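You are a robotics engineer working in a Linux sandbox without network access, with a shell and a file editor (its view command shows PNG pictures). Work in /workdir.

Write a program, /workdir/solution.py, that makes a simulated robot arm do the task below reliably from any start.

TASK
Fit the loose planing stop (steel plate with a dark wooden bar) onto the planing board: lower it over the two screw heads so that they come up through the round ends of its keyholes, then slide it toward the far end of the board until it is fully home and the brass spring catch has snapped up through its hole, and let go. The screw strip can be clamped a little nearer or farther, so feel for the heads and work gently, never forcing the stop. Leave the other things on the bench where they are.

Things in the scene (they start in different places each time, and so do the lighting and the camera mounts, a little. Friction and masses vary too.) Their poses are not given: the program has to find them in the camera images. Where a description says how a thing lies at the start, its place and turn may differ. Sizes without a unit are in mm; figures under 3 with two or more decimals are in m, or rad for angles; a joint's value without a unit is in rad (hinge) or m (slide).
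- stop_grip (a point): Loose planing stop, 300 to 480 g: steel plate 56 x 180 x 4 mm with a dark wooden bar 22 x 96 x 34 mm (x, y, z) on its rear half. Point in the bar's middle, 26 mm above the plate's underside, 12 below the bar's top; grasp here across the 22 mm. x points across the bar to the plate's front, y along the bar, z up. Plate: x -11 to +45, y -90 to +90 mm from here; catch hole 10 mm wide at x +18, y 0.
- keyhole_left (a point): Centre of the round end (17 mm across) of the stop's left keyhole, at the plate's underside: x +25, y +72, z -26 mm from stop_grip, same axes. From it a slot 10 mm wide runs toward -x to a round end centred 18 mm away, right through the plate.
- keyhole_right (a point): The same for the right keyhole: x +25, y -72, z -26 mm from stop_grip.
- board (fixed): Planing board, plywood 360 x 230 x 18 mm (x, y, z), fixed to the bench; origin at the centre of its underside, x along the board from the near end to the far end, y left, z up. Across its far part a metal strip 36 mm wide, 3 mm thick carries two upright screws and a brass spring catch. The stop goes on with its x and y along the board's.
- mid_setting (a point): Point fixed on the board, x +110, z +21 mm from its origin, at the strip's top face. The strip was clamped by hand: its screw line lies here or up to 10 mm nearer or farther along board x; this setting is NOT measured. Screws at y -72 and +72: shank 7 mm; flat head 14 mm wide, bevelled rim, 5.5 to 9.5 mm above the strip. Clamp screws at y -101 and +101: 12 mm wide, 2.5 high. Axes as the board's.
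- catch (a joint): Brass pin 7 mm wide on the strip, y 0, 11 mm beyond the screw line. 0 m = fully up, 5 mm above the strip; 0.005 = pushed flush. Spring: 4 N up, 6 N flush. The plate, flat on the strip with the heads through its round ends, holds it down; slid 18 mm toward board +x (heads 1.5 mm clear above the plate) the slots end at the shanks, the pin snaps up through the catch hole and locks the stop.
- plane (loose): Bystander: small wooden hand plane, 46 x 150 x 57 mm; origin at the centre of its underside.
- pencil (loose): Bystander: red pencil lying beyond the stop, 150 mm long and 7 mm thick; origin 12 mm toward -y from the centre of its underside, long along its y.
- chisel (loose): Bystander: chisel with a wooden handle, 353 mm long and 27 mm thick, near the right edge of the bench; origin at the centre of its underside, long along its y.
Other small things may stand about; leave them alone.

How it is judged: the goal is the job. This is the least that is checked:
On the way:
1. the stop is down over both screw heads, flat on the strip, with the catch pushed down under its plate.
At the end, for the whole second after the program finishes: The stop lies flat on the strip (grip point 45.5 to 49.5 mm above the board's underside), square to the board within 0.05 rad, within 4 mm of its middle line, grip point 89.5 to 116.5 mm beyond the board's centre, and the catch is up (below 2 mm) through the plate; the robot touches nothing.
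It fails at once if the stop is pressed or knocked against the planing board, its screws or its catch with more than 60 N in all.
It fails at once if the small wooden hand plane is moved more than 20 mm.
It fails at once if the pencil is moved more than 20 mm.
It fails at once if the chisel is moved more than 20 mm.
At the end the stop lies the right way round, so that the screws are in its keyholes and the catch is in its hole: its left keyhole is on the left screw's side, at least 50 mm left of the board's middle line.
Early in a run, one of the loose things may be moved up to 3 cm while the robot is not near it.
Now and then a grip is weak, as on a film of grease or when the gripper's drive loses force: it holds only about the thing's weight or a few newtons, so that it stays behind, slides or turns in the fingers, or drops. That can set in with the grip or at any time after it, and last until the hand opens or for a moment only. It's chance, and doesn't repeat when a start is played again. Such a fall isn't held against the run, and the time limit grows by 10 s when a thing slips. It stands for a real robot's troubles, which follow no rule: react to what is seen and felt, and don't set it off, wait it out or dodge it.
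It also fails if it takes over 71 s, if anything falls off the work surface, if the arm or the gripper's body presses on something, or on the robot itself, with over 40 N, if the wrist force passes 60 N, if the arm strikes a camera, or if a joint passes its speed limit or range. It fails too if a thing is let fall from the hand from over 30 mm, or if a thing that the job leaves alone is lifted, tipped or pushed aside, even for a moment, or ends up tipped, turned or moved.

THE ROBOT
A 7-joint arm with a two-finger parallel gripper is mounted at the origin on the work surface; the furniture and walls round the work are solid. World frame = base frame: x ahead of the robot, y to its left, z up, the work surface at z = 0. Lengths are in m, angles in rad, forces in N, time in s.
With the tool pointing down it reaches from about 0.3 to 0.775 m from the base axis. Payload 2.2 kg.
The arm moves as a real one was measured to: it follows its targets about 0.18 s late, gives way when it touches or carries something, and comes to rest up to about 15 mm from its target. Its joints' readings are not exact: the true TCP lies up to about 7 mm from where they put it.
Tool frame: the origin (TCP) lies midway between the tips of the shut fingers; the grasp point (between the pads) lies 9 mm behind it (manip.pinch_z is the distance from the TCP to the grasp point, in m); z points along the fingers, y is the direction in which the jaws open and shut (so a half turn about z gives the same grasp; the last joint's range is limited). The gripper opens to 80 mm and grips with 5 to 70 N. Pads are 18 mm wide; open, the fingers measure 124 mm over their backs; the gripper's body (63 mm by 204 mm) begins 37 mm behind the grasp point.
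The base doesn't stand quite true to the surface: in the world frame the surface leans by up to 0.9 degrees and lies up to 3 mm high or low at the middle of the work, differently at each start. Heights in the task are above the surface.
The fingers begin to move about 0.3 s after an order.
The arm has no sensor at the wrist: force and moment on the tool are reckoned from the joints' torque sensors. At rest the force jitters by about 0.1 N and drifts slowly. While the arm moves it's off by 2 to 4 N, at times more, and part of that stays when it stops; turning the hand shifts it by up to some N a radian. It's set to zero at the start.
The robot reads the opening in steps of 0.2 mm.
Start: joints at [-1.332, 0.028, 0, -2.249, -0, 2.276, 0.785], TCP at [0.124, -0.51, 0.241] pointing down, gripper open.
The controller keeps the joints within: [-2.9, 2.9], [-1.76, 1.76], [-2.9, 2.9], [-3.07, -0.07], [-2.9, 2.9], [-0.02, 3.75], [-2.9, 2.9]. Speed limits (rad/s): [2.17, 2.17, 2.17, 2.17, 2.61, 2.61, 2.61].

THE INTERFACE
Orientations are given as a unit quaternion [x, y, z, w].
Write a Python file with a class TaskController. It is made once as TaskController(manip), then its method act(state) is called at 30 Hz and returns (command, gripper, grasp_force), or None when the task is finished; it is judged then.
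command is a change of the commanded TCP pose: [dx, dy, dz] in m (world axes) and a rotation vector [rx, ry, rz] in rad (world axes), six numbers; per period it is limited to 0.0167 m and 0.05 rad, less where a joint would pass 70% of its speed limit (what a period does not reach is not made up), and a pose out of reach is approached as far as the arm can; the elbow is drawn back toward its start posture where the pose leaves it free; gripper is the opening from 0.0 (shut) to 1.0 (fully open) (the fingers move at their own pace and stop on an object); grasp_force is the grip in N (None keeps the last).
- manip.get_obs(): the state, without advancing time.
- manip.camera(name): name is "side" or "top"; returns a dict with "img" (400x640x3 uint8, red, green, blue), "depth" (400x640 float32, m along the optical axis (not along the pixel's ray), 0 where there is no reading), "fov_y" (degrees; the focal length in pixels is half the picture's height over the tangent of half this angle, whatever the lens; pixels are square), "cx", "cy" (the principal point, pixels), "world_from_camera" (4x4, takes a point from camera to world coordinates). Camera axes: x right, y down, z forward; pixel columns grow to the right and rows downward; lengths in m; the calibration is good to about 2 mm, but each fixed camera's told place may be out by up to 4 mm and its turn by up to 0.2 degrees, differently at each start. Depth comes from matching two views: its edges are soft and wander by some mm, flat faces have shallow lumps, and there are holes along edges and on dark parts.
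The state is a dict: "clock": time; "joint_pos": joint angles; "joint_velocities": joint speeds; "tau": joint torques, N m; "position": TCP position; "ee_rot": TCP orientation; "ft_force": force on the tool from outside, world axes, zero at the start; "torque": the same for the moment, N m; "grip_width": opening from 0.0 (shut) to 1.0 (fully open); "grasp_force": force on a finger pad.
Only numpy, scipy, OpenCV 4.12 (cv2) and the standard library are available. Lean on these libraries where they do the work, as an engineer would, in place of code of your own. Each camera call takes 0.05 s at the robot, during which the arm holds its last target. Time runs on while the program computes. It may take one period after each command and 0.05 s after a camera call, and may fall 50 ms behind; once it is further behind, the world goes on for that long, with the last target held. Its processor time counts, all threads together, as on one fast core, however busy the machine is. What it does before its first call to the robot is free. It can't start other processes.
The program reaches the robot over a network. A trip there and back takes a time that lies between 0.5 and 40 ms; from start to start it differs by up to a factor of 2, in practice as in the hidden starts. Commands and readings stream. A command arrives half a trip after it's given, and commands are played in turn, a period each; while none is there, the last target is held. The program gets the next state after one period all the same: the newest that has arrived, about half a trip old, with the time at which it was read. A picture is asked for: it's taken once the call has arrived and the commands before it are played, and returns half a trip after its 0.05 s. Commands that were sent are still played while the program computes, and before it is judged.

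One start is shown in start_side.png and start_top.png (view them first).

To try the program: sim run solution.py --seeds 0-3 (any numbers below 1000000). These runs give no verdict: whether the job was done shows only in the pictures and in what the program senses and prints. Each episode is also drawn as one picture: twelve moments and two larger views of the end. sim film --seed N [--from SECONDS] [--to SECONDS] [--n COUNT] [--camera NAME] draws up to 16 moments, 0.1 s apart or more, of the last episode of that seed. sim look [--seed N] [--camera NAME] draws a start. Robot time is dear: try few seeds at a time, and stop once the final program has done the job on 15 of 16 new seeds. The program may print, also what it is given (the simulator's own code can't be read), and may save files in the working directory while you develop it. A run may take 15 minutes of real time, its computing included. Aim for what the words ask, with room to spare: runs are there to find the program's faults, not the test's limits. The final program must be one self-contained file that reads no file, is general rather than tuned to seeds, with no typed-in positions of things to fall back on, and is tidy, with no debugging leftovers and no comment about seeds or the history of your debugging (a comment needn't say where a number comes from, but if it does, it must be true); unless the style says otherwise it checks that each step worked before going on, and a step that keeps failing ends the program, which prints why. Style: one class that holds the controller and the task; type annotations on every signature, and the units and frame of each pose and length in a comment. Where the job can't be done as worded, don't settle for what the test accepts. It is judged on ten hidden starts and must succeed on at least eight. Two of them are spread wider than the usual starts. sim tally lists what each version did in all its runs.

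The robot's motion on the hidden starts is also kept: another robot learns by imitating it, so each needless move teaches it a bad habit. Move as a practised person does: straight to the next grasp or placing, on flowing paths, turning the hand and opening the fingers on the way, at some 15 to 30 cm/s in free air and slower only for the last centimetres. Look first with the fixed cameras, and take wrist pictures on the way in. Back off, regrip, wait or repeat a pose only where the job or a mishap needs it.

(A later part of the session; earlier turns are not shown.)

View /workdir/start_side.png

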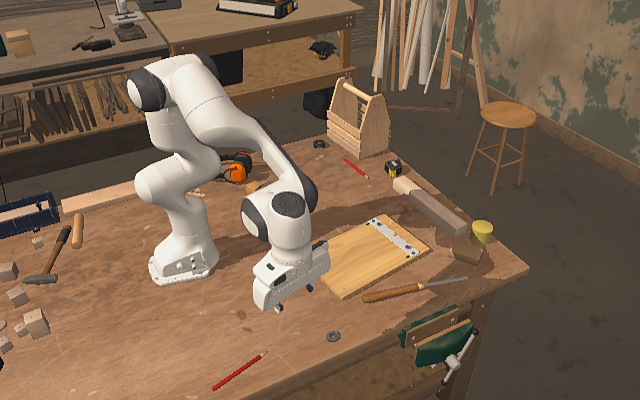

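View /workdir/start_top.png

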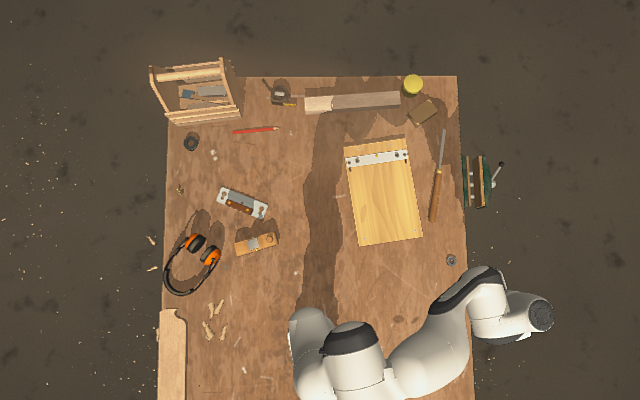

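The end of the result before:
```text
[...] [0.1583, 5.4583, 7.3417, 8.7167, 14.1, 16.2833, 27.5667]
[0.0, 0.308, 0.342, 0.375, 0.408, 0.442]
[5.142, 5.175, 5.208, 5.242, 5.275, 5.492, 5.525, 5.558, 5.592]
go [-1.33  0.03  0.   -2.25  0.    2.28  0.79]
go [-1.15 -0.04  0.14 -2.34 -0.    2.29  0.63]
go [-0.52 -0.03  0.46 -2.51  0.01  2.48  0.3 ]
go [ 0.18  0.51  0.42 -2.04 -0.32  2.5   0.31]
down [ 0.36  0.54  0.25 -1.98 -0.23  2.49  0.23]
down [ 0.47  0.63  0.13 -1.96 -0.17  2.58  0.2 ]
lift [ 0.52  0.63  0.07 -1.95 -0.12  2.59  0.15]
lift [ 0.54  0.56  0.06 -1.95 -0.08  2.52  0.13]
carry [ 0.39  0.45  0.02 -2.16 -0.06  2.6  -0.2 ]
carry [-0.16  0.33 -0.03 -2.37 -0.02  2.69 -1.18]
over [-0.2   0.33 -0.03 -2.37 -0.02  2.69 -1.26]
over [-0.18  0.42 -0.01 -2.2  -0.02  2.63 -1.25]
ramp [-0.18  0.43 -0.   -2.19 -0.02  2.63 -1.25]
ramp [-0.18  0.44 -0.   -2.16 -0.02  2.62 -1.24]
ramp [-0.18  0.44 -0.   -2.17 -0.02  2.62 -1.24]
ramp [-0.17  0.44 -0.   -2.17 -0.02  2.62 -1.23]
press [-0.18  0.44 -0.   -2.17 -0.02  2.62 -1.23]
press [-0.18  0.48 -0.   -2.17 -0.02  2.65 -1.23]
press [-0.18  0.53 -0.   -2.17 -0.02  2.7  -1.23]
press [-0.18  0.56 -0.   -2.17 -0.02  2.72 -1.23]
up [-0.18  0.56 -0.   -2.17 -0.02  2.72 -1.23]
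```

```bash
cd /workdir; cat > vis.py <<'E'
from __future__ import annotations
import cv2, numpy as np
from scipy import ndimage, optimize
from scipy.spatial.transform import Rotation
Array=np.ndarray
STRIP_HALF=0.113; PSF=0.5
GX,GY=np.meshgrid(np.arange(-135,136)*1e-3,np.arange(-135,136)*1e-3,indexing='ij')
def pose(xyz,yaw):
    T=np.eye(4);T[:3,:3]=Rotation.from_euler('z',yaw).as_matrix();T[:3,3]=xyz;return T
def yaw_of(T): return float(np.arctan2(T[1,0],T[0,0]))
def prepare(c):
    f=200/np.tan(np.radians(c['fov_y'])/2);T=c['world_from_camera'];v,u=np.mgrid[:400,:640].astype('f')
    K=np.array([[f,0,c['cx']],[0,f,c['cy']],[0,0,1]])
    rays=np.dstack([u,v,np.ones_like(u)])@(T[:3,:3]@np.linalg.inv(K)).T.astype('f')
    P=rays*c['depth'][...,None]+T[:3,3].astype('f');P[c['depth']==0]=np.nan
    bench=(abs(P[...,0]-.5)<.25)&(abs(P[...,1])<.45)&(abs(P[...,2])<.03)
    im=c['img'].astype('f');r=im[...,2]/(im[...,0]+15)
    return dict(P=K@np.linalg.inv(T)[:3],eye=T[:3,3],rays=rays,pts=P,bench=bench,steel=(r/np.median(r[bench])-1)/.85,img=c['img'])
def box(x,y,hx,hy,r):
    a,b=abs(x)-hx+r,abs(y)-hy+r
    return np.hypot(np.maximum(a,0),np.maximum(b,0))+np.minimum(np.maximum(a,b),0)-r
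def plate(x,y):
    k=abs(y)-.072
    holes=np.minimum(np.minimum(np.hypot(x-.025,k)-.0085,box(x-.016,k,.014,.005,.005)),np.hypot(x-.018,y)-.005)
    return np.maximum(box(x-.017,y,.028,.09,.004),-holes)
def strip(x,y): return np.maximum(box(x,y,.018,STRIP_HALF,.001),.0035-np.hypot(x-.011,y))
def swept(h,hs,lean):
    pts=np.array([[sx*h[0],sy*h[1]]+z*lean for sx in(-1,1) for sy in(-1,1) for z in hs])
    m=np.zeros(GX.shape,'u1');cv2.fillConvexPoly(m,cv2.convexHull(np.round(pts[:,::-1]*1e3+135).astype('i')),1);return m>0
def appearance(v,T,kind,held=False):
    d=T[:3,:3].T@(T[:3,3]-v['eye']);lean=d[:2]/-d[2]
    fn,t=(plate,.004) if kind=='stop' else (strip,.003)
    s=np.minimum(fn(GX,GY),fn(GX+t*lean[0],GY+t*lean[1]));cov=np.clip(.5-s*1e3,0,1).astype('f')
    skip=np.zeros(GX.shape,bool)
    if kind=='stop':
        cov[swept((.011,.048),(0,.034),lean)]=0;skip=swept((.015,.052),(0,.034),lean)
        if held: skip|=swept((.036,.016),(.012,.07),lean)
    return cov,skip
def hidden(v,z): return cv2.dilate((v['pts'][...,2]>z+.048).astype('u1'),np.ones((5,5),'u1'))>0
def homog(v,T): return v['P']@T[:,[0,1,3]]
def search(v,centre,reach,yaws,kind):
    res=.003;n=np.round(np.array(reach)/res).astype(int)+45
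    H=homog(v,pose(centre,0))@np.array([[0,res,-n[0]*res],[res,0,-n[1]*res],[0,0,1]])
    s=np.where(hidden(v,centre[2]),0,np.clip(4*v['steel']-2,-1,1)).astype('f')
    o=cv2.warpPerspective(s,H,(2*n[1]+1,2*n[0]+1),flags=cv2.INTER_LINEAR|cv2.WARP_INVERSE_MAP)
    cov,_=appearance(v,pose(centre,np.mean(yaws)),kind)
    ring=cv2.dilate(cov,np.ones((21,21)))-cov;t=cv2.resize(cov/cov.sum()-ring/ring.sum(),(91,91),interpolation=cv2.INTER_AREA)*4.5
    best=(-1,)
    for a in yaws:
        r=cv2.matchTemplate(o,cv2.warpAffine(t,cv2.getRotationMatrix2D((45,45),np.degrees(a),1),(91,91)),cv2.TM_CCORR)
        _,m,_,(j,i)=cv2.minMaxLoc(r)
        if m>best[0]:best=(m,pose(centre+np.r_[(np.array([i,j])+45-n)*res,0],a))
    return best
def fit(v,T,kind,held=False,bg=None,dbg=None):
    cov,skip=appearance(v,T,kind,held)
    H=homog(v,T);Hi=np.linalg.inv(H);c=H[:2,2]/H[2,2]
    J=(Hi[:2,:2])*H[2,2]*1e3
    S=np.linalg.inv(J@J.T*PSF**2);k=np.mgrid[-9:10,-9:10];ker=np.exp(-.5*np.einsum('iab,ij,jab->ab',k,S,k))
    soft=cv2.filter2D(cov,-1,ker/ker.sum())
    care=(cv2.dilate(cov,np.ones((19,19)))>0)&~skip
    TG=np.array([[0,1e-3,-.135],[1e-3,0,-.135],[0,0,1]])
    use=(cv2.warpPerspective(care.astype('u1'),H@TG,(640,400),flags=cv2.INTER_NEAREST)>0)
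    seen=use&~hidden(v,T[2,3]);vv,uu=np.nonzero(seen)
    q=Hi@np.array([uu,vv,np.ones_like(uu)]);x,y=q[:2]/q[2]*1e3;obs=v['steel'][vv,uu]
    b=0 if bg is None else bg['steel'][vv,uu]
    def res(p):
        a=p[2]/100;cx,cy=x-p[0],y-p[1]
        c=ndimage.map_coordinates(soft,[cx*np.cos(a)+cy*np.sin(a)+135,-cx*np.sin(a)+cy*np.cos(a)+135],order=1)
        return c*p[3]+(1-c)*(b+p[4])-obs
    r=optimize.least_squares(res,[0,0,0,1,0],loss='soft_l1',f_scale=.15,max_nfev=15,xtol=1e-3,ftol=1e-4);p=r.x
    if dbg is not None:
        e=np.zeros((400,640),'f');e[vv,uu]=r.fun;m=v['steel'].copy()*0;m[vv,uu]=r.fun+obs
        dbg.append(np.hstack([cv2.getRectSubPix(a,(80,70),(int(c[0]),int(c[1]))) for a in [v['img'][...,::-1].copy()]+[cv2.cvtColor(np.clip(z,0,255).astype('u1'),8) for z in(v['steel']*180+40,m*180+40,e*250+128)]]))
    return T@pose([p[0]/1e3,p[1]/1e3,0],p[2]/100),float(np.sqrt(np.mean(r.fun**2))),seen.sum()/use.sum(),p[3]
def table(v):
    P=v['pts'][v['bench']][::5].astype(float);A=np.c_[P[:,:2],np.ones(len(P))]
    return optimize.least_squares(lambda c:A@c-P[:,2],np.zeros(3),jac=lambda c:A,loss='arctan',f_scale=.006).x
E
cat > t1.py <<'E'
import vis,pickle,time
from vis import *
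np.set_printoptions(precision=2,suppress=True)
def sh(T):return np.r_[T[:3,3]*1e3,np.degrees(yaw_of(T))]
dbg=[]
for i in range(8):
    d=pickle.load(open(f'data/c{i}.pkl','rb'));t0=time.time();v=prepare(d['top'][0]);t1=time.time();tb=table(v);t2=time.time()
    s,T=search(v,np.array([.5,0,.004]),(.3,.52),np.arange(-np.pi,np.pi,.08),'stop');t3=time.time()
    T[2,3]=tb@[*T[:2,3],1]+.004
    T,*q=fit(v,T,'stop');t4=time.time();T,*q=fit(v,T,'stop',dbg=dbg);print(i,tb*1e3,s,sh(T),np.array(q),np.diff([t0,t1,t2,t3,t4])*1e3)
    s,T=search(v,np.array([.5,0,.021]),(.3,.52),np.arange(-np.pi/2,np.pi/2,.06),'strip');T[2,3]=tb@[*T[:2,3],1]+.021
    T,*q=fit(v,T,'strip');T,*q=fit(v,T,'strip',dbg=dbg);print('  ',s,sh(T),np.array(q))
    w=prepare(d['side'][0]);s,U=search(w,T[:3,3],(.024,.024),[yaw_of(T)],'strip');U,*q=fit(w,U,'strip');U,*q=fit(w,U,'strip',dbg=dbg);print('  ',s,sh(U)-sh(T),np.array(q))
    o=[]
    for vis.STRIP_HALF in(.110,.111,.112,.113,.114,.115):o.append(fit(v,T,'strip')[1]*100)
    vis.STRIP_HALF=.113
    for vis.PSF in(.25,.3,.4,.5,.6):o.append(fit(v,T,'strip')[1]*100)
    vis.PSF=.5;print(np.array(o))
cv2.imwrite('a.png',cv2.resize(np.vstack([np.hstack(dbg[i:i+3]) for i in range(0,24,3)]),None,fx=2,fy=2,interpolation=0))
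E
OMP_NUM_THREADS=1 python3 t1.py
```

View /workdir/a.png

```text
0 [12.98  0.01 -2.55] 0.7380566596984863 [485.15 189.     7.75 -16.91] [0.08 1.   0.93] [ 36.55  28.12 153.79  37.47]
   0.8364677429199219 [ 595.69 -257.26   26.19    3.05] [0.23 1.   1.01]
   0.8145899772644043 [-3.81 -5.65  0.   -0.19] [0.23 1.   0.88]
[19.74 20.66 21.77 22.46 23.89 24.84 21.95 21.78 22.36 22.46 23.14]
1 [-14.99  -0.56   7.64] 0.7558194994926453 [505.07 345.18   3.91 -13.99] [0.09 1.   1.02] [ 22.5    8.98 125.01  36.44]
   0.8125969767570496 [574.62 -96.66  20.07  15.45] [0.21 1.   0.98]
   0.8210706114768982 [ 2.45 -4.35  0.   -0.13] [0.23 1.   0.89]
[18.75 19.45 19.99 21.25 22.29 23.83 21.01 20.57 20.88 21.25 21.68]
2 [-3.9   9.84  5.38] 0.7827008962631226 [544.32 361.58  10.83  35.24] [0.09 1.   0.99] [ 17.38   8.25 125.37  32.12]
   0.8319284915924072 [ 547.29 -203.6    22.24  -16.97] [0.19 1.   1.05]
   0.840557873249054 [-6.19  2.58  0.    0.33] [0.19 1.   0.91]
[17.07 17.5  18.34 19.46 20.79 22.17 18.48 18.39 18.95 19.46 20.4 ]
3 [ 0.98 12.83 -2.03] 0.7701830863952637 [497.45 273.6    5.96 -20.02] [0.13 1.   0.95] [ 16.98   8.08 123.05  36.6 ]
   0.8433966636657715 [ 576.76 -130.68   17.84  -14.27] [0.19 1.   1.03]
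   0.8460724353790283 [ 0.56 11.21  0.    0.06] [0.21 1.   1.  ]
[17.67 17.69 18.52 19.51 21.22 22.26 18.37 18.31 18.69 19.51 20.59]
4 [-9.81 -2.76 12.02] 0.7594029903411865 [499.41 319.41  10.23  -3.87] [0.12 1.   1.22] [  8.8    7.84 120.38  31.71]
   0.8233523368835449 [ 567.98 -210.48   28.02   -4.21] [0.24 1.   1.28]
   0.8325596451759338 [ 0.8   0.94  0.   -0.16] [0.23 1.   1.05]
[21.57 21.75 22.55 23.55 24.81 26.13 22.88 23.05 23.15 23.55 24.  ]
5 [-10.79  -4.93   3.62] 0.7857123017311096 [507.18 170.44   1.32 -18.62] [0.12 1.   1.29] [ 14.61  10.09 122.05  33.45]
   0.818840742111206 [ 572.31 -273.13   19.8   -14.51] [0.29 1.   1.53]
   0.8198153376579285 [5.88 5.37 0.   0.3 ] [0.31 1.   1.29]
[26.28 26.74 27.28 28.74 30.43 32.12 27.33 28.02 28.55 28.74 29.99]
6 [ 0.43 12.98 -4.7 ] 0.719744086265564 [409.09 313.52   3.57 -23.49] [0.14 1.   1.48] [ 14.54  10.95 125.25  31.78]
   0.8121384978294373 [ 657.09 -211.27   13.86   -7.75] [0.31 1.   1.68]
   0.824812650680542 [ 4.06  6.88  0.   -0.28] [0.26 1.   1.28]
[28.76 28.74 29.51 30.9  32.58 34.35 29.44 29.88 30.18 30.9  31.71]
7 [10.84 10.83 -7.24] 0.7687387466430664 [409.85 243.75   3.83   2.74] [0.09 1.   0.95] [ 14.56  10.19 133.48  38.49]
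   0.8015907406806946 [ 668.47 -229.21   18.53   -9.82] [0.31 1.   1.47]
   0.8073334693908691 [-3.44  8.27  0.   -0.04] [0.25 1.   1.04]
[28.08 27.74 30.14 30.91 31.83 33.38 29.93 30.18 29.47 30.91 31.32]
```

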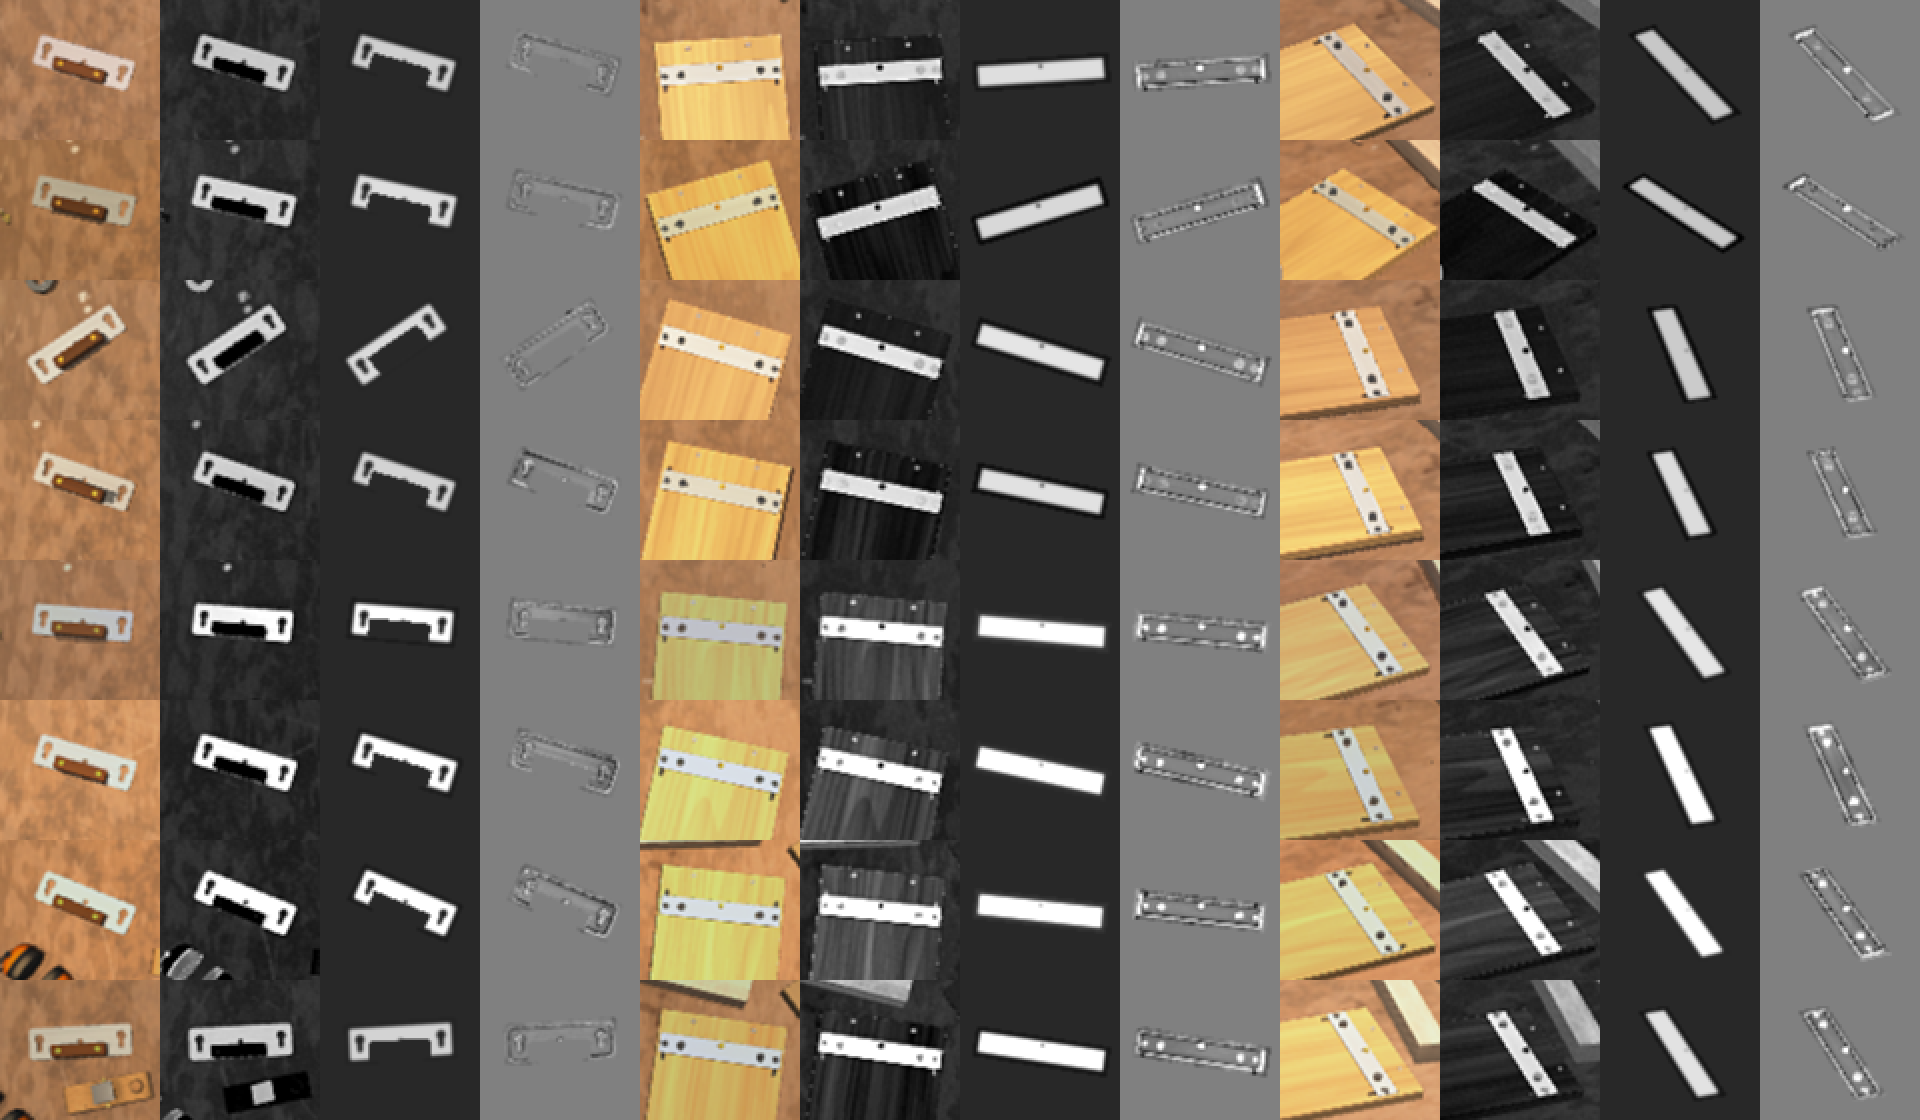

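```bash
cd /workdir; cat > t2.py <<'E'
import vis,pickle,time
from vis import *
np.set_printoptions(precision=2,suppress=True)
vis.PSF=.35;vis.STRIP_HALF=.109
TG=np.array([[0,1e-3,-.135],[1e-3,0,-.135],[0,0,1]])
A={0:[],1:[]};B=[]
def heads(v,T):
    o=[]
    for y,z in((.072,.008),(-.072,.008),(.101,.0025),(-.101,.0025)):
        im=cv2.warpPerspective(v['img'][...,0].astype('f'),homog(v,T@pose([0,y,z],0))@TG,(271,271),flags=cv2.INTER_LINEAR|cv2.WARP_INVERSE_MAP)
        m=np.hypot(GX,GY)<.012;w=np.clip(np.percentile(im[m],85)*.85-im,0,None)*m
        o+=[(w*GX).sum()/w.sum()*1e3,(w*GY).sum()/w.sum()*1e3]
    return np.array(o)
for i in range(8):
    d=pickle.load(open(f'data/c{i}.pkl','rb'));v=prepare(d['top'][0]);tb=table(v)
    s,T=search(v,np.array([.5,0,.004]),(.3,.52),np.arange(-1,1,.08),'stop');T,*q=fit(v,T,'stop');T,*q=fit(v,T,'stop')
    B.append(cv2.warpPerspective(v['img'],homog(v,T)@TG,(271,271),flags=cv2.INTER_CUBIC|cv2.WARP_INVERSE_MAP))
    s,T=search(v,np.array([.5,0,.021]),(.3,.52),np.arange(-np.pi/2,np.pi/2,.06),'strip');T[2,3]=tb@[*T[:2,3],1]+.021
    for k,v in enumerate((v,prepare(d['side'][0]))):
        s,T=search(v,T[:3,3],(.024,.024),[yaw_of(T)],'strip');T,*q=fit(v,T,'strip');T,*q=fit(v,T,'strip')
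        A[k].append(cv2.warpPerspective(v['img'],homog(v,T)@TG,(271,271),flags=cv2.INTER_CUBIC|cv2.WARP_INVERSE_MAP));o=[]
        for vis.STRIP_HALF in(.107,.108,.109,.110,.111):o.append(fit(v,T,'strip')[1]*100)
        vis.STRIP_HALF=.109
        print(i,k,heads(v,T),np.array(o))
im=np.vstack([np.mean(a,0)[95:190][::-1,::-1] for a in(A[0],A[1],B)]).astype('u1')
cv2.imwrite('a.png',cv2.resize(im,None,fx=4,fy=4)[...,::-1])
E
python3 t2.py
```

View /workdir/a.png

```text
0 0 [-2.58  0.42 -2.58  1.82 -2.01  0.95 -2.44  1.7 ] [20.48 19.27 18.44 18.48 19.09]
0 1 [-3.68 -3.43 -3.76 -2.07 -3.21 -2.6  -4.04 -1.7 ] [20.96 20.12 20.03 20.02 20.74]
1 0 [-2.75  1.99 -2.61  2.29 -2.28  0.34 -3.02  1.6 ] [20.36 19.69 17.45 16.79 17.45]
1 1 [-3.93 -2.21 -4.11 -1.21 -3.45 -1.94 -4.04 -1.33] [22.15 20.96 20.22 20.24 20.5 ]
2 0 [-2.73 -0.96 -3.13 -0.34 -3.13 -0.5  -1.84 -1.31] [19.53 17.73 16.45 15.95 15.94]
2 1 [-2.71 -3.39 -2.59 -3.81 -2.17  0.6  -2.51 -3.84] [19.57 18.32 17.88 17.17 16.82]
3 0 [-2.53 -1.68 -2.65 -2.16 -2.48 -0.6  -2.12 -0.61] [20.21 18.33 17.11 16.15 16.23]
3 1 [-2.85 -2.39 -2.38 -3.69 -2.33  1.8  -2.42 -3.22] [23.75 22.3  21.1  20.22 19.4 ]
4 0 [-2.67  0.66 -2.92  1.27 -2.58  0.67 -2.96  1.35] [23.14 21.93 20.93 20.74 21.2 ]
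4 1 [-2.92 -2.58 -3.47 -2.16 -2.66 -1.06 -3.75 -1.61] [21.41 20.53 19.73 19.35 19.68]
5 0 [-2.63  0.75 -2.28  1.09 -2.5   0.98 -2.7   1.05] [28.61 26.7  25.37 24.64 24.92]
5 1 [-2.78 -3.1  -2.96 -2.5  -2.68 -2.21 -3.02 -2.35] [29.78 28.45 27.8  27.5  27.61]
6 0 [-3.05  0.16 -2.94  0.5  -2.84 -0.38 -2.66  0.25] [31.35 29.44 28.09 27.1  27.2 ]
6 1 [-3.71 -0.5  -3.47 -2.97 -3.45  0.7  -3.56 -2.91] [28.99 27.68 26.35 25.44 24.23]
7 0 [-3.92 -0.1  -3.56 -0.   -2.99  0.21 -1.8   0.43] [30.04 27.74 26.27 25.42 25.81]
7 1 [-4.02 -2.62 -3.62 -3.55 -4.03 -0.08 -3.21 -4.09] [26.6  25.69 25.42 24.   23.52]
```

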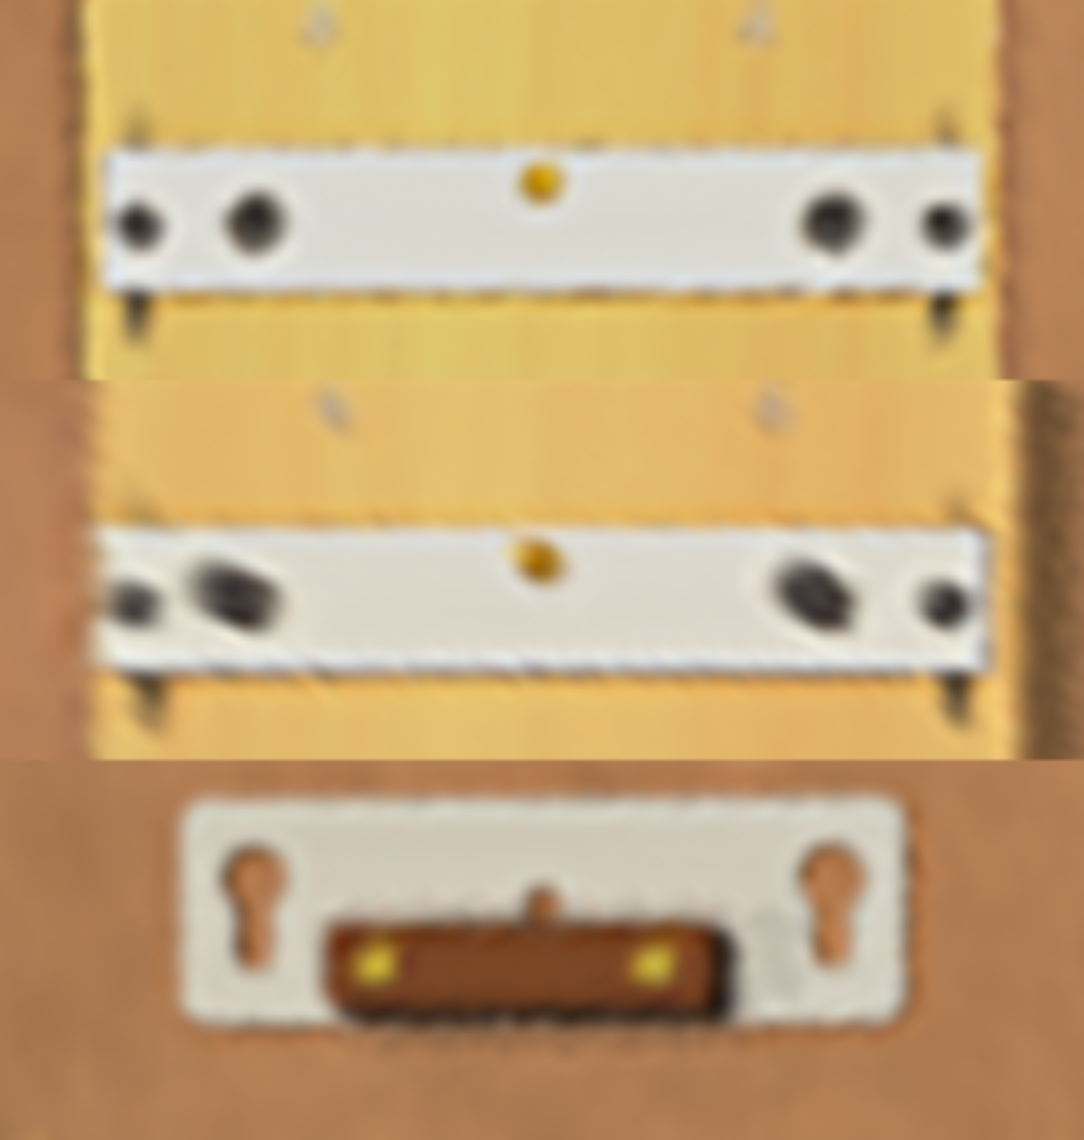

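```bash
cd /workdir; cat > solution.py <<'E'
"""Fit the keyhole planing stop onto the planing board."""
from __future__ import annotations

from collections import deque
from collections.abc import Callable, Iterator, Sequence
from typing import Any

import cv2
import numpy as np
from scipy import ndimage, optimize
from scipy.interpolate import BPoly
from scipy.spatial.transform import Rotation

cv2.setNumThreads(1)

Array = np.ndarray
View = dict[str, Array]
Steps = Iterator[None]

DT = 1 / 30
PLATE_T = 0.004
KEYHOLE_X = 0.025
GRASP_Z = 0.025
STRIP_Z = 0.021
HEAD_Z = 0.0095
SLIDE = 0.018
GRIP_FORCE = 60.0
TOOL_IN_HAND = Rotation.from_euler("ZX", [np.pi / 2, np.pi])
GX, GY = np.mgrid[-135:136, -135:136].astype(np.float32) * 1e-3
SHEET = np.array([[0, 1e-3, -0.135], [1e-3, 0, -0.135], [0, 0, 1]])


def pose(x=0.0, y=0.0, z=0.0, roll=0.0, pitch=0.0, yaw=0.0):
    out = np.eye(4)
    out[:3, :3] = Rotation.from_euler("XYZ", [roll, pitch, yaw]).as_matrix()
    out[:3, 3] = x, y, z
    return out


def coords(frame):
    out = np.r_[frame[:3, 3], Rotation.from_matrix(frame[:3, :3]).as_euler("XYZ")]
    out[5] = (out[5] + 3.6) % (2 * np.pi) - 3.6
    return out


def make_view(shot):
    rows, cols = shot["depth"].shape
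    focal = rows / 2 / np.tan(np.radians(shot["fov_y"]) / 2)
    lens = np.array([[focal, 0, shot["cx"]], [0, focal, shot["cy"]], [0, 0, 1]])
    mount = shot["world_from_camera"]
    v, u = np.mgrid[:rows, :cols].astype(np.float32)
    depth = np.where(shot["depth"] > 0, shot["depth"], np.float32("nan"))
    points = cv2.transform(np.dstack([u * depth, v * depth, depth]),
                           np.c_[mount[:3, :3] @ np.linalg.inv(lens), mount[:3, 3]])
    bench = (abs(points[..., 0] - 0.5) < 0.25) & (abs(points[..., 1]) < 0.45) & (abs(points[..., 2]) < 0.03)
    red, _, blue = cv2.split(shot["img"].astype(np.float32))
    ratio = blue / (red + 15)
    return {"project": lens @ np.linalg.inv(mount)[:3], "eye": mount[:3, 3], "points": points, "bench": bench,
            "steel": (ratio / np.median(ratio[bench]) - 1) / 0.85,
            "dark": 1 - red / (cv2.morphologyEx(red, cv2.MORPH_CLOSE, np.ones((7, 7))) + 1)}


def box(x, y, half_x, half_y, radius):
    a, b = abs(x) - half_x + radius, abs(y) - half_y + radius
    return np.hypot(np.maximum(a, 0), np.maximum(b, 0)) + np.minimum(np.maximum(a, b), 0) - radius


def plate_outline(x, y):
    side = abs(y) - 0.072
    holes = np.minimum.reduce([np.hypot(x - KEYHOLE_X, side) - 0.0085, box(x - 0.016, side, 0.014, 0.005, 0.005),
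                               np.hypot(x - 0.018, y) - 0.005])
    return np.maximum(box(x - 0.017, y, 0.028, 0.09, 0.005), -holes)


def strip_outline(x, y):
    return box(x - 0.003, y, 0.018, 0.11, 0.001)


def disc(at_x, at_y, radius):
    return lambda x, y: np.hypot(x - at_x, abs(y) - at_y) - radius


def silhouette(outline, heights, lean):
    distance = np.minimum.reduce([outline(GX - h * lean[0], GY - h * lean[1]) for h in heights])
    return np.clip(0.5 - distance * 1e3, 0, 1).astype(np.float32)


def block(half_x, half_y, heights, lean):
    corners = np.array([[x, y] + h * lean for x in (-half_x, half_x) for y in (-half_y, half_y) for h in heights])
    hull = cv2.convexHull(np.round(corners[:, ::-1] * 1e3 + 135).astype(np.int32))
    return cv2.fillConvexPoly(np.zeros(GX.shape, np.uint8), hull, 1) > 0


def surround(cover):
    return cv2.dilate(cover, np.ones((19, 19)))


def draw(part, view, frame):
    ray = frame[:3, :3].T @ (frame[:3, 3] - view["eye"])
    lean = (ray[:2] / -ray[2]).astype(np.float32)
    if part == "strip":
        steel = silhouette(strip_outline, (0, -0.003), lean)
        catch = silhouette(disc(0.011, 0, 0.0035), (0, 0.0025, 0.005), lean)
        screws = np.maximum.reduce([silhouette(disc(0, 0.072, 0.007), (0.0055, 0.0085), lean),
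                                    silhouette(disc(0, 0.072, 0.0035), (0, 0.003), lean),
                                    silhouette(disc(0, 0.101, 0.006), (0, 0.0025), lean)])
        return {"steel": (steel * (1 - catch), surround(steel) > 0),
                "dark": (screws, (surround(screws) > 0) & (strip_outline(GX, GY) < -0.003))}
    steel = silhouette(plate_outline, (0, -PLATE_T), lean)
    steel[block(0.011, 0.048, (0, 0.034), lean)] = 0
    trusted = (surround(steel) > 0) & ~block(0.015, 0.052, (0, 0.034), lean)
    if part == "held stop":
        trusted &= ~block(0.036, 0.016, (0.012, 0.07), lean)
    return {"steel": (steel, trusted)}


def hidden(view, height):
    return cv2.dilate((view["points"][..., 2] > height + 0.048).astype(np.uint8), np.ones((5, 5))) > 0


def search(part, view, guess, reach, turns):
    cell, half = 0.003, 45
    n = np.round(np.array(reach) / cell).astype(int) + half
    to_picture = view["project"] @ guess[:, [0, 1, 3]] @ [[0, cell, -n[0] * cell], [cell, 0, -n[1] * cell], [0, 0, 1]]
    votes = np.where(hidden(view, guess[2, 3]), 0, np.clip(4 * view["steel"] - 2, -1, 1))
    plan = cv2.warpPerspective(votes, to_picture, (2 * n[1] + 1, 2 * n[0] + 1),
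                               flags=cv2.INTER_LINEAR | cv2.WARP_INVERSE_MAP)
    cover = draw(part, view, guess)["steel"][0]
    rim = surround(cover) - cover
    size = (2 * half + 1,) * 2
    template = 4.5 * cv2.resize(cover / cover.sum() - rim / rim.sum(), size, interpolation=cv2.INTER_AREA)
    found = []
    for turn in turns:
        turned = cv2.warpAffine(template, cv2.getRotationMatrix2D((half, half), np.degrees(turn), 1), size)
        _, score, _, (col, row) = cv2.minMaxLoc(cv2.matchTemplate(plan, turned, cv2.TM_CCORR))
        found.append((score, (row + half - n[0]) * cell, (col + half - n[1]) * cell, turn))
    score, x, y, turn = max(found)
    return guess @ pose(x, y, yaw=turn), score


def refine(part, view, guess, background=None):
    to_picture = view["project"] @ guess[:, [0, 1, 3]]
    to_plane = np.linalg.inv(to_picture)
    footprint = to_plane[:2, :2] * to_picture[2, 2] * 1e3 * 0.38
    offsets = np.mgrid[-7:8, -7:8]
    blur = np.exp(-0.5 * np.einsum("iab,ij,jab->ab", offsets, np.linalg.inv(footprint @ footprint.T), offsets))
    visible = ~hidden(view, guess[2, 3])
    layers = []
    for feature, (cover, trusted) in draw(part, view, guess).items():
        used = cv2.warpPerspective(trusted.astype(np.uint8), to_picture @ SHEET, visible.shape[::-1],
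                                   flags=cv2.INTER_NEAREST)
        v, u = np.nonzero((used > 0) & visible)
        spots = to_plane @ [u, v, np.ones_like(u)]
        layers.append((cv2.filter2D(cover, -1, blur / blur.sum()), spots[:2] / spots[2] * 1e3, view[feature][v, u],
                       background[feature][v, u] if background else 0.0))
    if len(layers[0][2]) < 60:
        return guess, np.inf

    def misfit(p):
        cos, sin = np.cos(p[2] / 100), np.sin(p[2] / 100)
        out = []
        for (cover, spots, seen, behind), (level, floor) in zip(layers, p[3:].reshape(-1, 2)):
            share = ndimage.map_coordinates(cover, [[cos, sin], [-sin, cos]] @ (spots - p[:2, None]) + 135, order=1)
            out.append(share * level + (1 - share) * (behind + floor) - seen)
        return np.concatenate(out)

    fit = optimize.least_squares(misfit, [0, 0, 0] + [1, 0] * len(layers), loss="soft_l1", f_scale=0.15,
                                 max_nfev=15, xtol=1e-3, ftol=1e-4)
    x, y, turn, level, floor = fit.x[:5]
    return guess @ pose(x / 1e3, y / 1e3, yaw=turn / 100), np.std(fit.fun) / max(level - floor, 1e-3)


def fit_bench(view):
    points = view["points"][view["bench"]][::5].astype(float)
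    terms = np.c_[points[:, :2], np.ones(len(points))]
    return optimize.least_squares(lambda c: terms @ c - points[:, 2], np.zeros(3), jac=lambda c: terms,
                                  loss="arctan", f_scale=0.006).x


class TaskController:
    def __init__(self, manip):
        self.manip = manip
        self.opening = 1.0
        self.trim = np.zeros(6)
        self.speed = 0.0
        self.heading = np.zeros(6)
        self.press = None
        self.track = np.ones(6)
        self.history = deque(maxlen=30)
        self.free_force = np.zeros(3)
        self.steps = self._task()

    def note(self, *a):
        pass

    def act(self, state):
        self._sense(state)
        try:
            next(self.steps)
        except StopIteration:
            return None
        return self._servo(), self.opening, GRIP_FORCE

    def _sense(self, state):
        turn = Rotation.from_quat(state["ee_rot"]) * TOOL_IN_HAND.inv()
        hand = np.eye(4)
        hand[:3, :3] = turn.as_matrix()
        hand[:3, 3] = state["position"] + hand[:3, 2] * self.manip.pinch_z
        self.state, self.hand = state, hand
        now = coords(hand)
        if not self.history:
            self.goal, self.sent = now.copy(), now.copy()
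            self.lagged = np.tile(now, (3, 1))
        else:
            share = 1 - np.exp(-(state["clock"] - self.history[-1][0]) / 0.085)
            for i in range(3):
                self.lagged[i] += share * ((self.lagged[i - 1] if i else self.goal) - self.lagged[i])
        self.history.append((state["clock"], now, np.array(state["ft_force"])))
        self.now = now

    def _force(self, count=3):
        return np.mean([h[2] for h in list(self.history)[-count:]], axis=0) - self.free_force

    def _servo(self):
        error = self.lagged[-1] - self.now
        unit = np.array([1, 1, 1, 4, 4, 4]) * 1e-3
        self.trim += self.track * 5.0 * DT * np.clip(error, -3 * unit, 3 * unit)
        self.trim = np.clip(self.trim, -18 * unit, 18 * unit)
        target = self.goal + self.trim + self.track * np.clip(error, -8 * unit, 8 * unit)
        if self.press is not None:
            rate = np.clip(0.004 * (self._force(2)[2] - self.press), -0.025, 0.04)
            target[2] = max(self.sent[2] + rate * DT, self.now[2] - 0.035)
            self.goal[2] = self.lagged[:, 2] = self.now[2]
        old, new = pose(*self.sent), pose(*target)
        shift = (new - old) @ [0, 0, -self.manip.pinch_z, 1]
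        turn = Rotation.from_matrix(new[:3, :3] @ old[:3, :3].T).as_rotvec()
        share = 1 / max(1, np.linalg.norm(shift) / 0.016, np.linalg.norm(turn) / 0.048)
        self.sent += share * (target - self.sent)
        return share * np.r_[shift[:3], turn]

    def _wait(self, seconds, until=lambda: False):
        for _ in range(round(seconds / DT)):
            if until():
                return True
            yield
        return until()

    def _glide(self, points, speed, end_speed=0.0, until=lambda: False):
        knots = [self.goal.copy(), *points]
        if self.speed > 0.02:
            reach = min(0.3 * np.linalg.norm((points[-1] - self.goal)[:3]), 0.5 * self.speed)
            knots.insert(1, self.goal + self.heading * reach)
        path = BPoly(np.array(knots)[:, None], [0, 1])(np.linspace(0, 1, 200))
        legs = np.diff(path, axis=0)
        lengths = np.maximum(np.linalg.norm(legs[:, :3], axis=1), 0.25 * np.linalg.norm(legs[:, 3:], axis=1)) + 1e-9
        along = np.r_[0, np.cumsum(lengths)]
        done = 0.0
        while done < along[-1]:
            if until():
                self.speed = 0.0
                return True
            braking = np.sqrt(end_speed ** 2 + 2 * 0.4 * (along[-1] - done))
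            self.speed = min(max(speed, self.speed - 0.6 * DT), self.speed + 0.6 * DT, braking)
            done += self.speed * DT
            self.goal = np.array([np.interp(done, along, column) for column in path.T])
            yield
        self.speed, self.heading = min(self.speed, end_speed), legs[-1] / lengths[-1]
        return False

    def _look(self, name):
        shot = self.manip.camera(name)
        self._sense(self.manip.get_obs())
        return make_view(shot)

    def _flat(self, frame, height):
        x, y, _, _, _, yaw = coords(frame)
        return pose(x, y, self.bench @ [x, y, 1] + height, self.bench[1], -self.bench[0], yaw)

    def _task(self):
        top = self._look("top")
        self.bench = fit_bench(top)
        stop, score = search("stop", top, self._flat(pose(0.5), PLATE_T), (0.3, 0.52), np.arange(-np.pi, np.pi, 0.09))
        stop = self._flat(stop, PLATE_T)
        self.note("stop", stop, score)
        self.opening = 0.65
        over = coords(stop @ pose(z=0.1))
        start = self.goal.copy()
        mid = start + 0.6 * (over - start)
        mid[:2] *= 0.48 / np.hypot(*mid[:2])
        mid[2] = 0.2
        mid[5] = start[5] + 0.7 * (over - start)[5]
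        lead = (over - start) * 0.2
        yield from self._glide([mid - lead, mid], 0.3, 0.3)
        top = self._look("top")
        stop, score = search("stop", top, stop, (0.04, 0.04), np.arange(-0.3, 0.31, 0.05))
        self.note("stop2", stop, score)
        over = coords(stop @ pose(z=0.085))
        yield from self._glide([coords(stop @ pose(z=0.16)), over], 0.3, 0.06)
        top = self._look("top")
        stop, score = search("stop", top, stop, (0.04, 0.04), np.arange(-0.2, 0.21, 0.05))
        stop, misfit = refine("stop", top, stop)
        self.note("stop3", stop, score, misfit)
        grasp = coords(stop @ pose(z=GRASP_Z))
        yield from self._glide([grasp + [0, 0, 0.04, 0, 0, 0], grasp + [0, 0, 0.03, 0, 0, 0], grasp], 0.1)
        yield from self._wait(0.6, lambda: abs(self.now[2] - grasp[2]) < 0.004)
        self.opening = 0.0
        self.note("close")
        yield from self._wait(0.25)
        self.track[:] = 0
        yield
        top = self._look("top")
        strip, score = search("strip", top, self._flat(pose(0.55), STRIP_Z), (0.25, 0.5), np.arange(-1.5, 1.5, 0.07))
        strip, misfit = refine("strip", top, self._flat(strip, STRIP_Z))
        self.note("strip", strip, score, misfit)
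        yield
        empty = self._look("side")
        strip, score = search("strip", empty, strip, (0.024, 0.024), [0.0])
        strip, misfit = refine("strip", empty, strip)
        strip, misfit = refine("strip", empty, strip)
        self.strip = strip
        self.note("strip side", strip, score, misfit)
        yield from self._wait(1.0, lambda: self.state["grasp_force"] > 0.7 * GRIP_FORCE)
        _, y, z, roll, _, _ = coords(np.linalg.inv(self.hand) @ stop)
        self.held = pose(0, y, z, roll)
        self.note("held", self.held)
        self.track[:] = 1

        def hand_for(x, y, z):
            return coords(strip @ pose(x - KEYHOLE_X, y, z + PLATE_T) @ np.linalg.inv(self.held))

        def where():
            return coords(np.linalg.inv(strip) @ self.hand @ self.held @ pose(KEYHOLE_X, 0, -PLATE_T))

        self.where = where
        up = self.goal + [0, 0, 0.08, 0, 0, 0]
        yield from self._glide([up, up, hand_for(-0.11, 0.05, 0.04), hand_for(-0.1, 0, 0.03), hand_for(-0.065, 0, 0.028)], 0.25, 0.02)
        yield from self._wait(0.2)
        side = self._look("side")
        shot_hand = self.hand
        guess, score = search("held stop", side, shot_hand @ self.held, (0.03, 0.03), [0.0])
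        seen, misfit = refine("held stop", side, guess, empty)
        self.held = np.linalg.inv(shot_hand) @ seen
        self.note("seen", self.held, score, misfit)
        yield from self._glide([hand_for(-0.008, 0, 0.028), hand_for(-0.008, 0, 0.018)], 0.12, 0.02)
        yield from self._wait(0.1)
        self.free_force = self._force(8)
        self.press = 7.0
        self.note("descend")
        yield from self._wait(2.5, lambda: self._force()[2] > 5)
        self.track[3:5] = 0
        yield from self._wait(0.15)
        rise = HEAD_Z - where()[2]
        ray = seen[:3, 3] - side["eye"]
        seen[:3, 3] += ray / ray[2] * rise
        self.held = np.linalg.inv(shot_hand) @ seen
        self.note("touch", rise, self.held)
        sunk = False
        for x, y in [(-0.007, 0), (0.006, 0), (0.006, 0.003), (-0.006, 0.003), (-0.006, -0.003), (0.006, -0.003)]:
            sunk = yield from self._glide([hand_for(x, y, HEAD_Z)], 0.012, until=lambda: where()[2] < HEAD_Z - 0.002)
            if sunk:
                break
        self.note("sunk", sunk)
        self.goal[:2] = self.lagged[:, :2] = self.now[:2]
        self.press = 13.0
        seated = yield from self._wait(2, lambda: where()[2] < 0.0015)
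        yield from self._wait(0.3)
        self.note("seated", seated)
        self.track[5] = 0
        x, y = where()[:2]
        yield from self._glide([hand_for(x + 0.025, y, 0)], 0.025)
        yield from self._wait(0.5)
        self.note("home")
        yield from self._glide([hand_for(x + 0.010, y, 0)], 0.025)
        yield from self._wait(0.8)
        self.note("tug")
        for dy in (0.005, -0.005):
            yield from self._glide([hand_for(x + 0.018, y + dy, 0)], 0.025)
            yield from self._wait(0.8)
            self.note("side")
        self.opening = 0.6
        self.press = None
        self.track[:] = 0
        self.trim[:] = 0
        self.goal = self.now.copy()
        yield from self._wait(0.7)
        yield from self._glide([self.goal + [0, 0, 0.08, 0, 0, 0]], 0.15)
        yield from self._wait(0.3)
E
cat > devtail.py <<'E'

import pickle as _pk, os as _os
np.set_printoptions(precision=1,suppress=True,linewidth=200,floatmode='fixed')
def _f(a):
    if isinstance(a,np.ndarray) and a.shape==(4,4): return coords(a)*1e3
    if isinstance(a,(float,np.floating)): return round(float(a),4)
    return a
_Base=TaskController
class _M:
    def __init__(s,m,o): s.m=m;s.o=o;s.pinch_z=m.pinch_z;s.get_obs=m.get_obs
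    def camera(s,n):
        c=s.m.camera(n);s.o.pics.append((n,c,s.m.get_obs(),s.o.tag));return c
class TaskController(_Base):
    def __init__(s,m):
        s.log=[];s.pics=[];s.tag='';s.notes=[];super().__init__(_M(m,s))
    def _w(s):
        try: return s.where()*1e3
        except Exception: return np.zeros(6)
    def note(s,*a):
        s.tag=a[0];s.notes.append((s.state['clock'],a));print('%.2f'%s.state['clock'],*[_f(x) for x in a],'| at',s._w(),'F',s._force())
    def act(s,st):
        r=None
        try: r=super().act(st)
        finally:
            s.log.append(dict(st,tag=s.tag,now=s.now.copy(),goal=s.goal.copy(),lag=s.lagged[-1].copy(),sent=s.sent.copy(),w=s._w(),F=s._force(1),op=s.opening))
            if r is None:
                n='%d'%(abs(s.pics[0][1]['world_from_camera'][0,3])*1e5);print('log',n)
                _pk.dump((s.log,s.pics,s.notes,{k:getattr(s,k,None) for k in('strip','held','bench')}),open(f'/workdir/log/{n}.pkl','wb'))
        return r
E
cat > go.sh <<'E'
cat solution.py devtail.py $2 > dev.py; sim run dev.py --seeds $1
E
cat > l.py <<'E'
import pickle,sys,numpy as np
np.set_printoptions(precision=1,suppress=True,linewidth=220,floatmode='fixed',formatter={'float':lambda x:'%6.1f'%x})
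L=pickle.load(open(f'log/{sys.argv[1]}.pkl','rb'))[0];a,b=map(float,sys.argv[3:5])
for l in L[::int(sys.argv[2])]:
    if a<=l['clock']<=b: print('%5.2f %-6s'%(l['clock'],l['tag'][:6]),(l['w'] if l['w'].any() else l['now']*1e3),'e',((l['lag']-l['now'])*1e3)[[0,1,2,5]],'c',((l['sent']-l['now'])*1e3)[:3],'F',l['F'],'%.1f %.1f'%(l['grip_width']*80,l['grasp_force']))
E
sh go.sh 0-1
```

```text
seed 0: ran (20.85 s, 0.23 s of it while the program computed)
  peaks (forces smoothed over 0.04 s; joint_speed as a share of its limit): {'wrist_N': 16.55, 'joint_speed': 0.37}
  printed:
    0.07 stop [545.0 360.0  10.8   9.8   3.9 638.4] 0.7578 | at [0.0 0.0 0.0 0.0 0.0 0.0] F [ 0.1 -0.0 -0.0]
    2.63 stop2 [545.0 360.0  10.8   9.8   3.9 638.4] 0.7889 | at [0.0 0.0 0.0 0.0 0.0 0.0] F [ -9.1 -12.3  -1.1]
    4.22 stop3 [546.2 343.0  10.6   9.8   3.9 636.3] 0.1885 0.1041 | at [0.0 0.0 0.0 0.0 0.0 0.0] F [ -0.0 -15.9  -1.2]
    4.99 close | at [0.0 0.0 0.0 0.0 0.0 0.0] F [ -0.8 -15.9  -2.5]
    5.38 strip [ 544.5 -202.6   22.3    9.8    3.9 -293.5] 0.8383 0.118 | at [0.0 0.0 0.0 0.0 0.0 0.0] F [ -1.1 -15.2   0.1]
    5.59 strip side [ 537.6 -203.2   22.3    9.8    3.9 -290.5] 0.8654 0.1363 | at [0.0 0.0 0.0 0.0 0.0 0.0] F [ -0.8 -15.3  -0.9]
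    5.71 held [  0.0   2.5 -23.6   5.8   0.0   0.0] | at [0.0 0.0 0.0 0.0 0.0 0.0] F [ -0.6 -16.6  -1.7]
    8.78 seen [ -8.9   3.9 -23.6   5.8   0.0  -4.9] 0.5392 0.1183 | at [-76.4   0.2  25.0  -1.0   3.5   1.6] F [ -7.7 -14.6  -4.6]
    9.61 descend | at [-12.1   5.1  16.5   2.7   6.4   6.5] F [-0.1  0.3  0.3]
    10.71 touch -0.0004 [ -8.8   4.3 -23.9   5.8   0.0  -4.9] | at [-5.5 -2.5  9.5 -1.4 -4.5 -1.5] F [-0.2  0.4  7.1]
    11.78 sunk True | at [-0.8  1.7  7.2 -3.0 -9.0  2.2] F [ 1.0 -0.2  2.0]
    12.24 seated True | at [ 1.2  1.7  0.2 -3.0 -5.6 -1.0] F [0.5 0.2 6.4]
    13.84 home | at [20.2  1.4  0.4 -1.7  6.8  6.7] F [-11.2   3.7  14.7]
    15.28 tug | at [ 19.5   1.5   0.3  -4.9 -11.8   4.2] F [-0.6 -1.7 12.8]
    16.48 side | at [ 18.9   2.8   0.4 -12.0 -16.7  -2.8] F [-5.8 -8.0 13.3]
    17.71 side | at [ 18.8   1.9   0.5  -9.0 -16.8  -6.3] F [-3.7  0.6 11.8]
    log 27035
seed 1: ran (29.02 s, 0.23 s of it while the program computed)
  peaks (forces smoothed over 0.04 s; joint_speed as a share of its limit): {'wrist_N': 29.47, 'joint_speed': 0.37}
  printed:
    0.07 stop [ 506.0  345.0    3.9   -0.6   15.0 -261.6] 0.7412 | at [0.0 0.0 0.0 0.0 0.0 0.0] F [0.0 0.0 0.0]
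    2.59 stop2 [ 528.4  335.9    3.5   -0.6   15.0 -261.6] 0.8105 | at [0.0 0.0 0.0 0.0 0.0 0.0] F [ 0.5  8.6 -0.8]
    4.16 stop3 [ 529.8  335.1    3.5   -0.6   15.0 -258.1] 0.1983 0.077 | at [0.0 0.0 0.0 0.0 0.0 0.0] F [-4.4 11.3 -0.9]
    4.86 close | at [0.0 0.0 0.0 0.0 0.0 0.0] F [-2.3 10.3  0.3]
    5.25 strip [571.1 -96.1  20.1  -0.6  15.0 258.5] 0.8387 0.1498 | at [0.0 0.0 0.0 0.0 0.0 0.0] F [-2.9 12.3  1.7]
    5.46 strip side [ 575.1 -106.4   20.1   -0.6   15.0  265.6] 0.8272 0.1462 | at [0.0 0.0 0.0 0.0 0.0 0.0] F [-3.3 11.7  1.4]
    5.58 held [  0.0  -2.9 -23.1  -1.0   0.0   0.0] | at [0.0 0.0 0.0 0.0 0.0 0.0] F [-3.8 11.1  2.6]
    8.41 seen [ 29.5 -32.4 -23.0  -1.0   0.0  23.0] 0.0643 0.6355 | at [-36.7 -25.8  26.7   0.6  -3.5  24.2] F [-6.5  9.1  0.5]
    9.04 descend | at [-7.2  4.6 27.2 -0.8 -7.8 17.4] F [ 1.3  1.6 -0.3]
    10.84 touch 0.0288 [  4.9 -55.2   5.6  -1.0   0.0  23.0] | at [-32.3 -23.0   9.3  -0.3  -2.0  -2.0] F [-1.4  0.7  5.8]
    17.61 sunk False | at [  2.5   0.8  10.2 -10.0 -12.8  -2.1] F [-1.6  5.0  6.9]
    19.91 seated False | at [  2.6   0.9  10.0  -9.8 -12.7  -0.1] F [-3.8  3.3 12.9]
    21.51 home | at [ 4.4  0.7  8.3  9.0 48.9  2.3] F [-22.2  -8.9  14.8]
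    23.07 tug | at [ 4.6  0.7  8.3  7.8 56.4  4.2] F [-22.1  -9.2  14.1]
    24.48 side | at [ 4.9  1.0  8.5  3.3 58.4  7.3] F [-21.4 -14.0  11.6]
    25.88 side | at [ 4.8  0.7  8.5  3.7 60.3  6.8] F [-21.5  -7.2  13.0]
    log 29110
seed 0 drawn, picture: /workdir/pics/film_12_0.png
seed 1 drawn, picture: /workdir/pics/film_12_1.png
2 run
```

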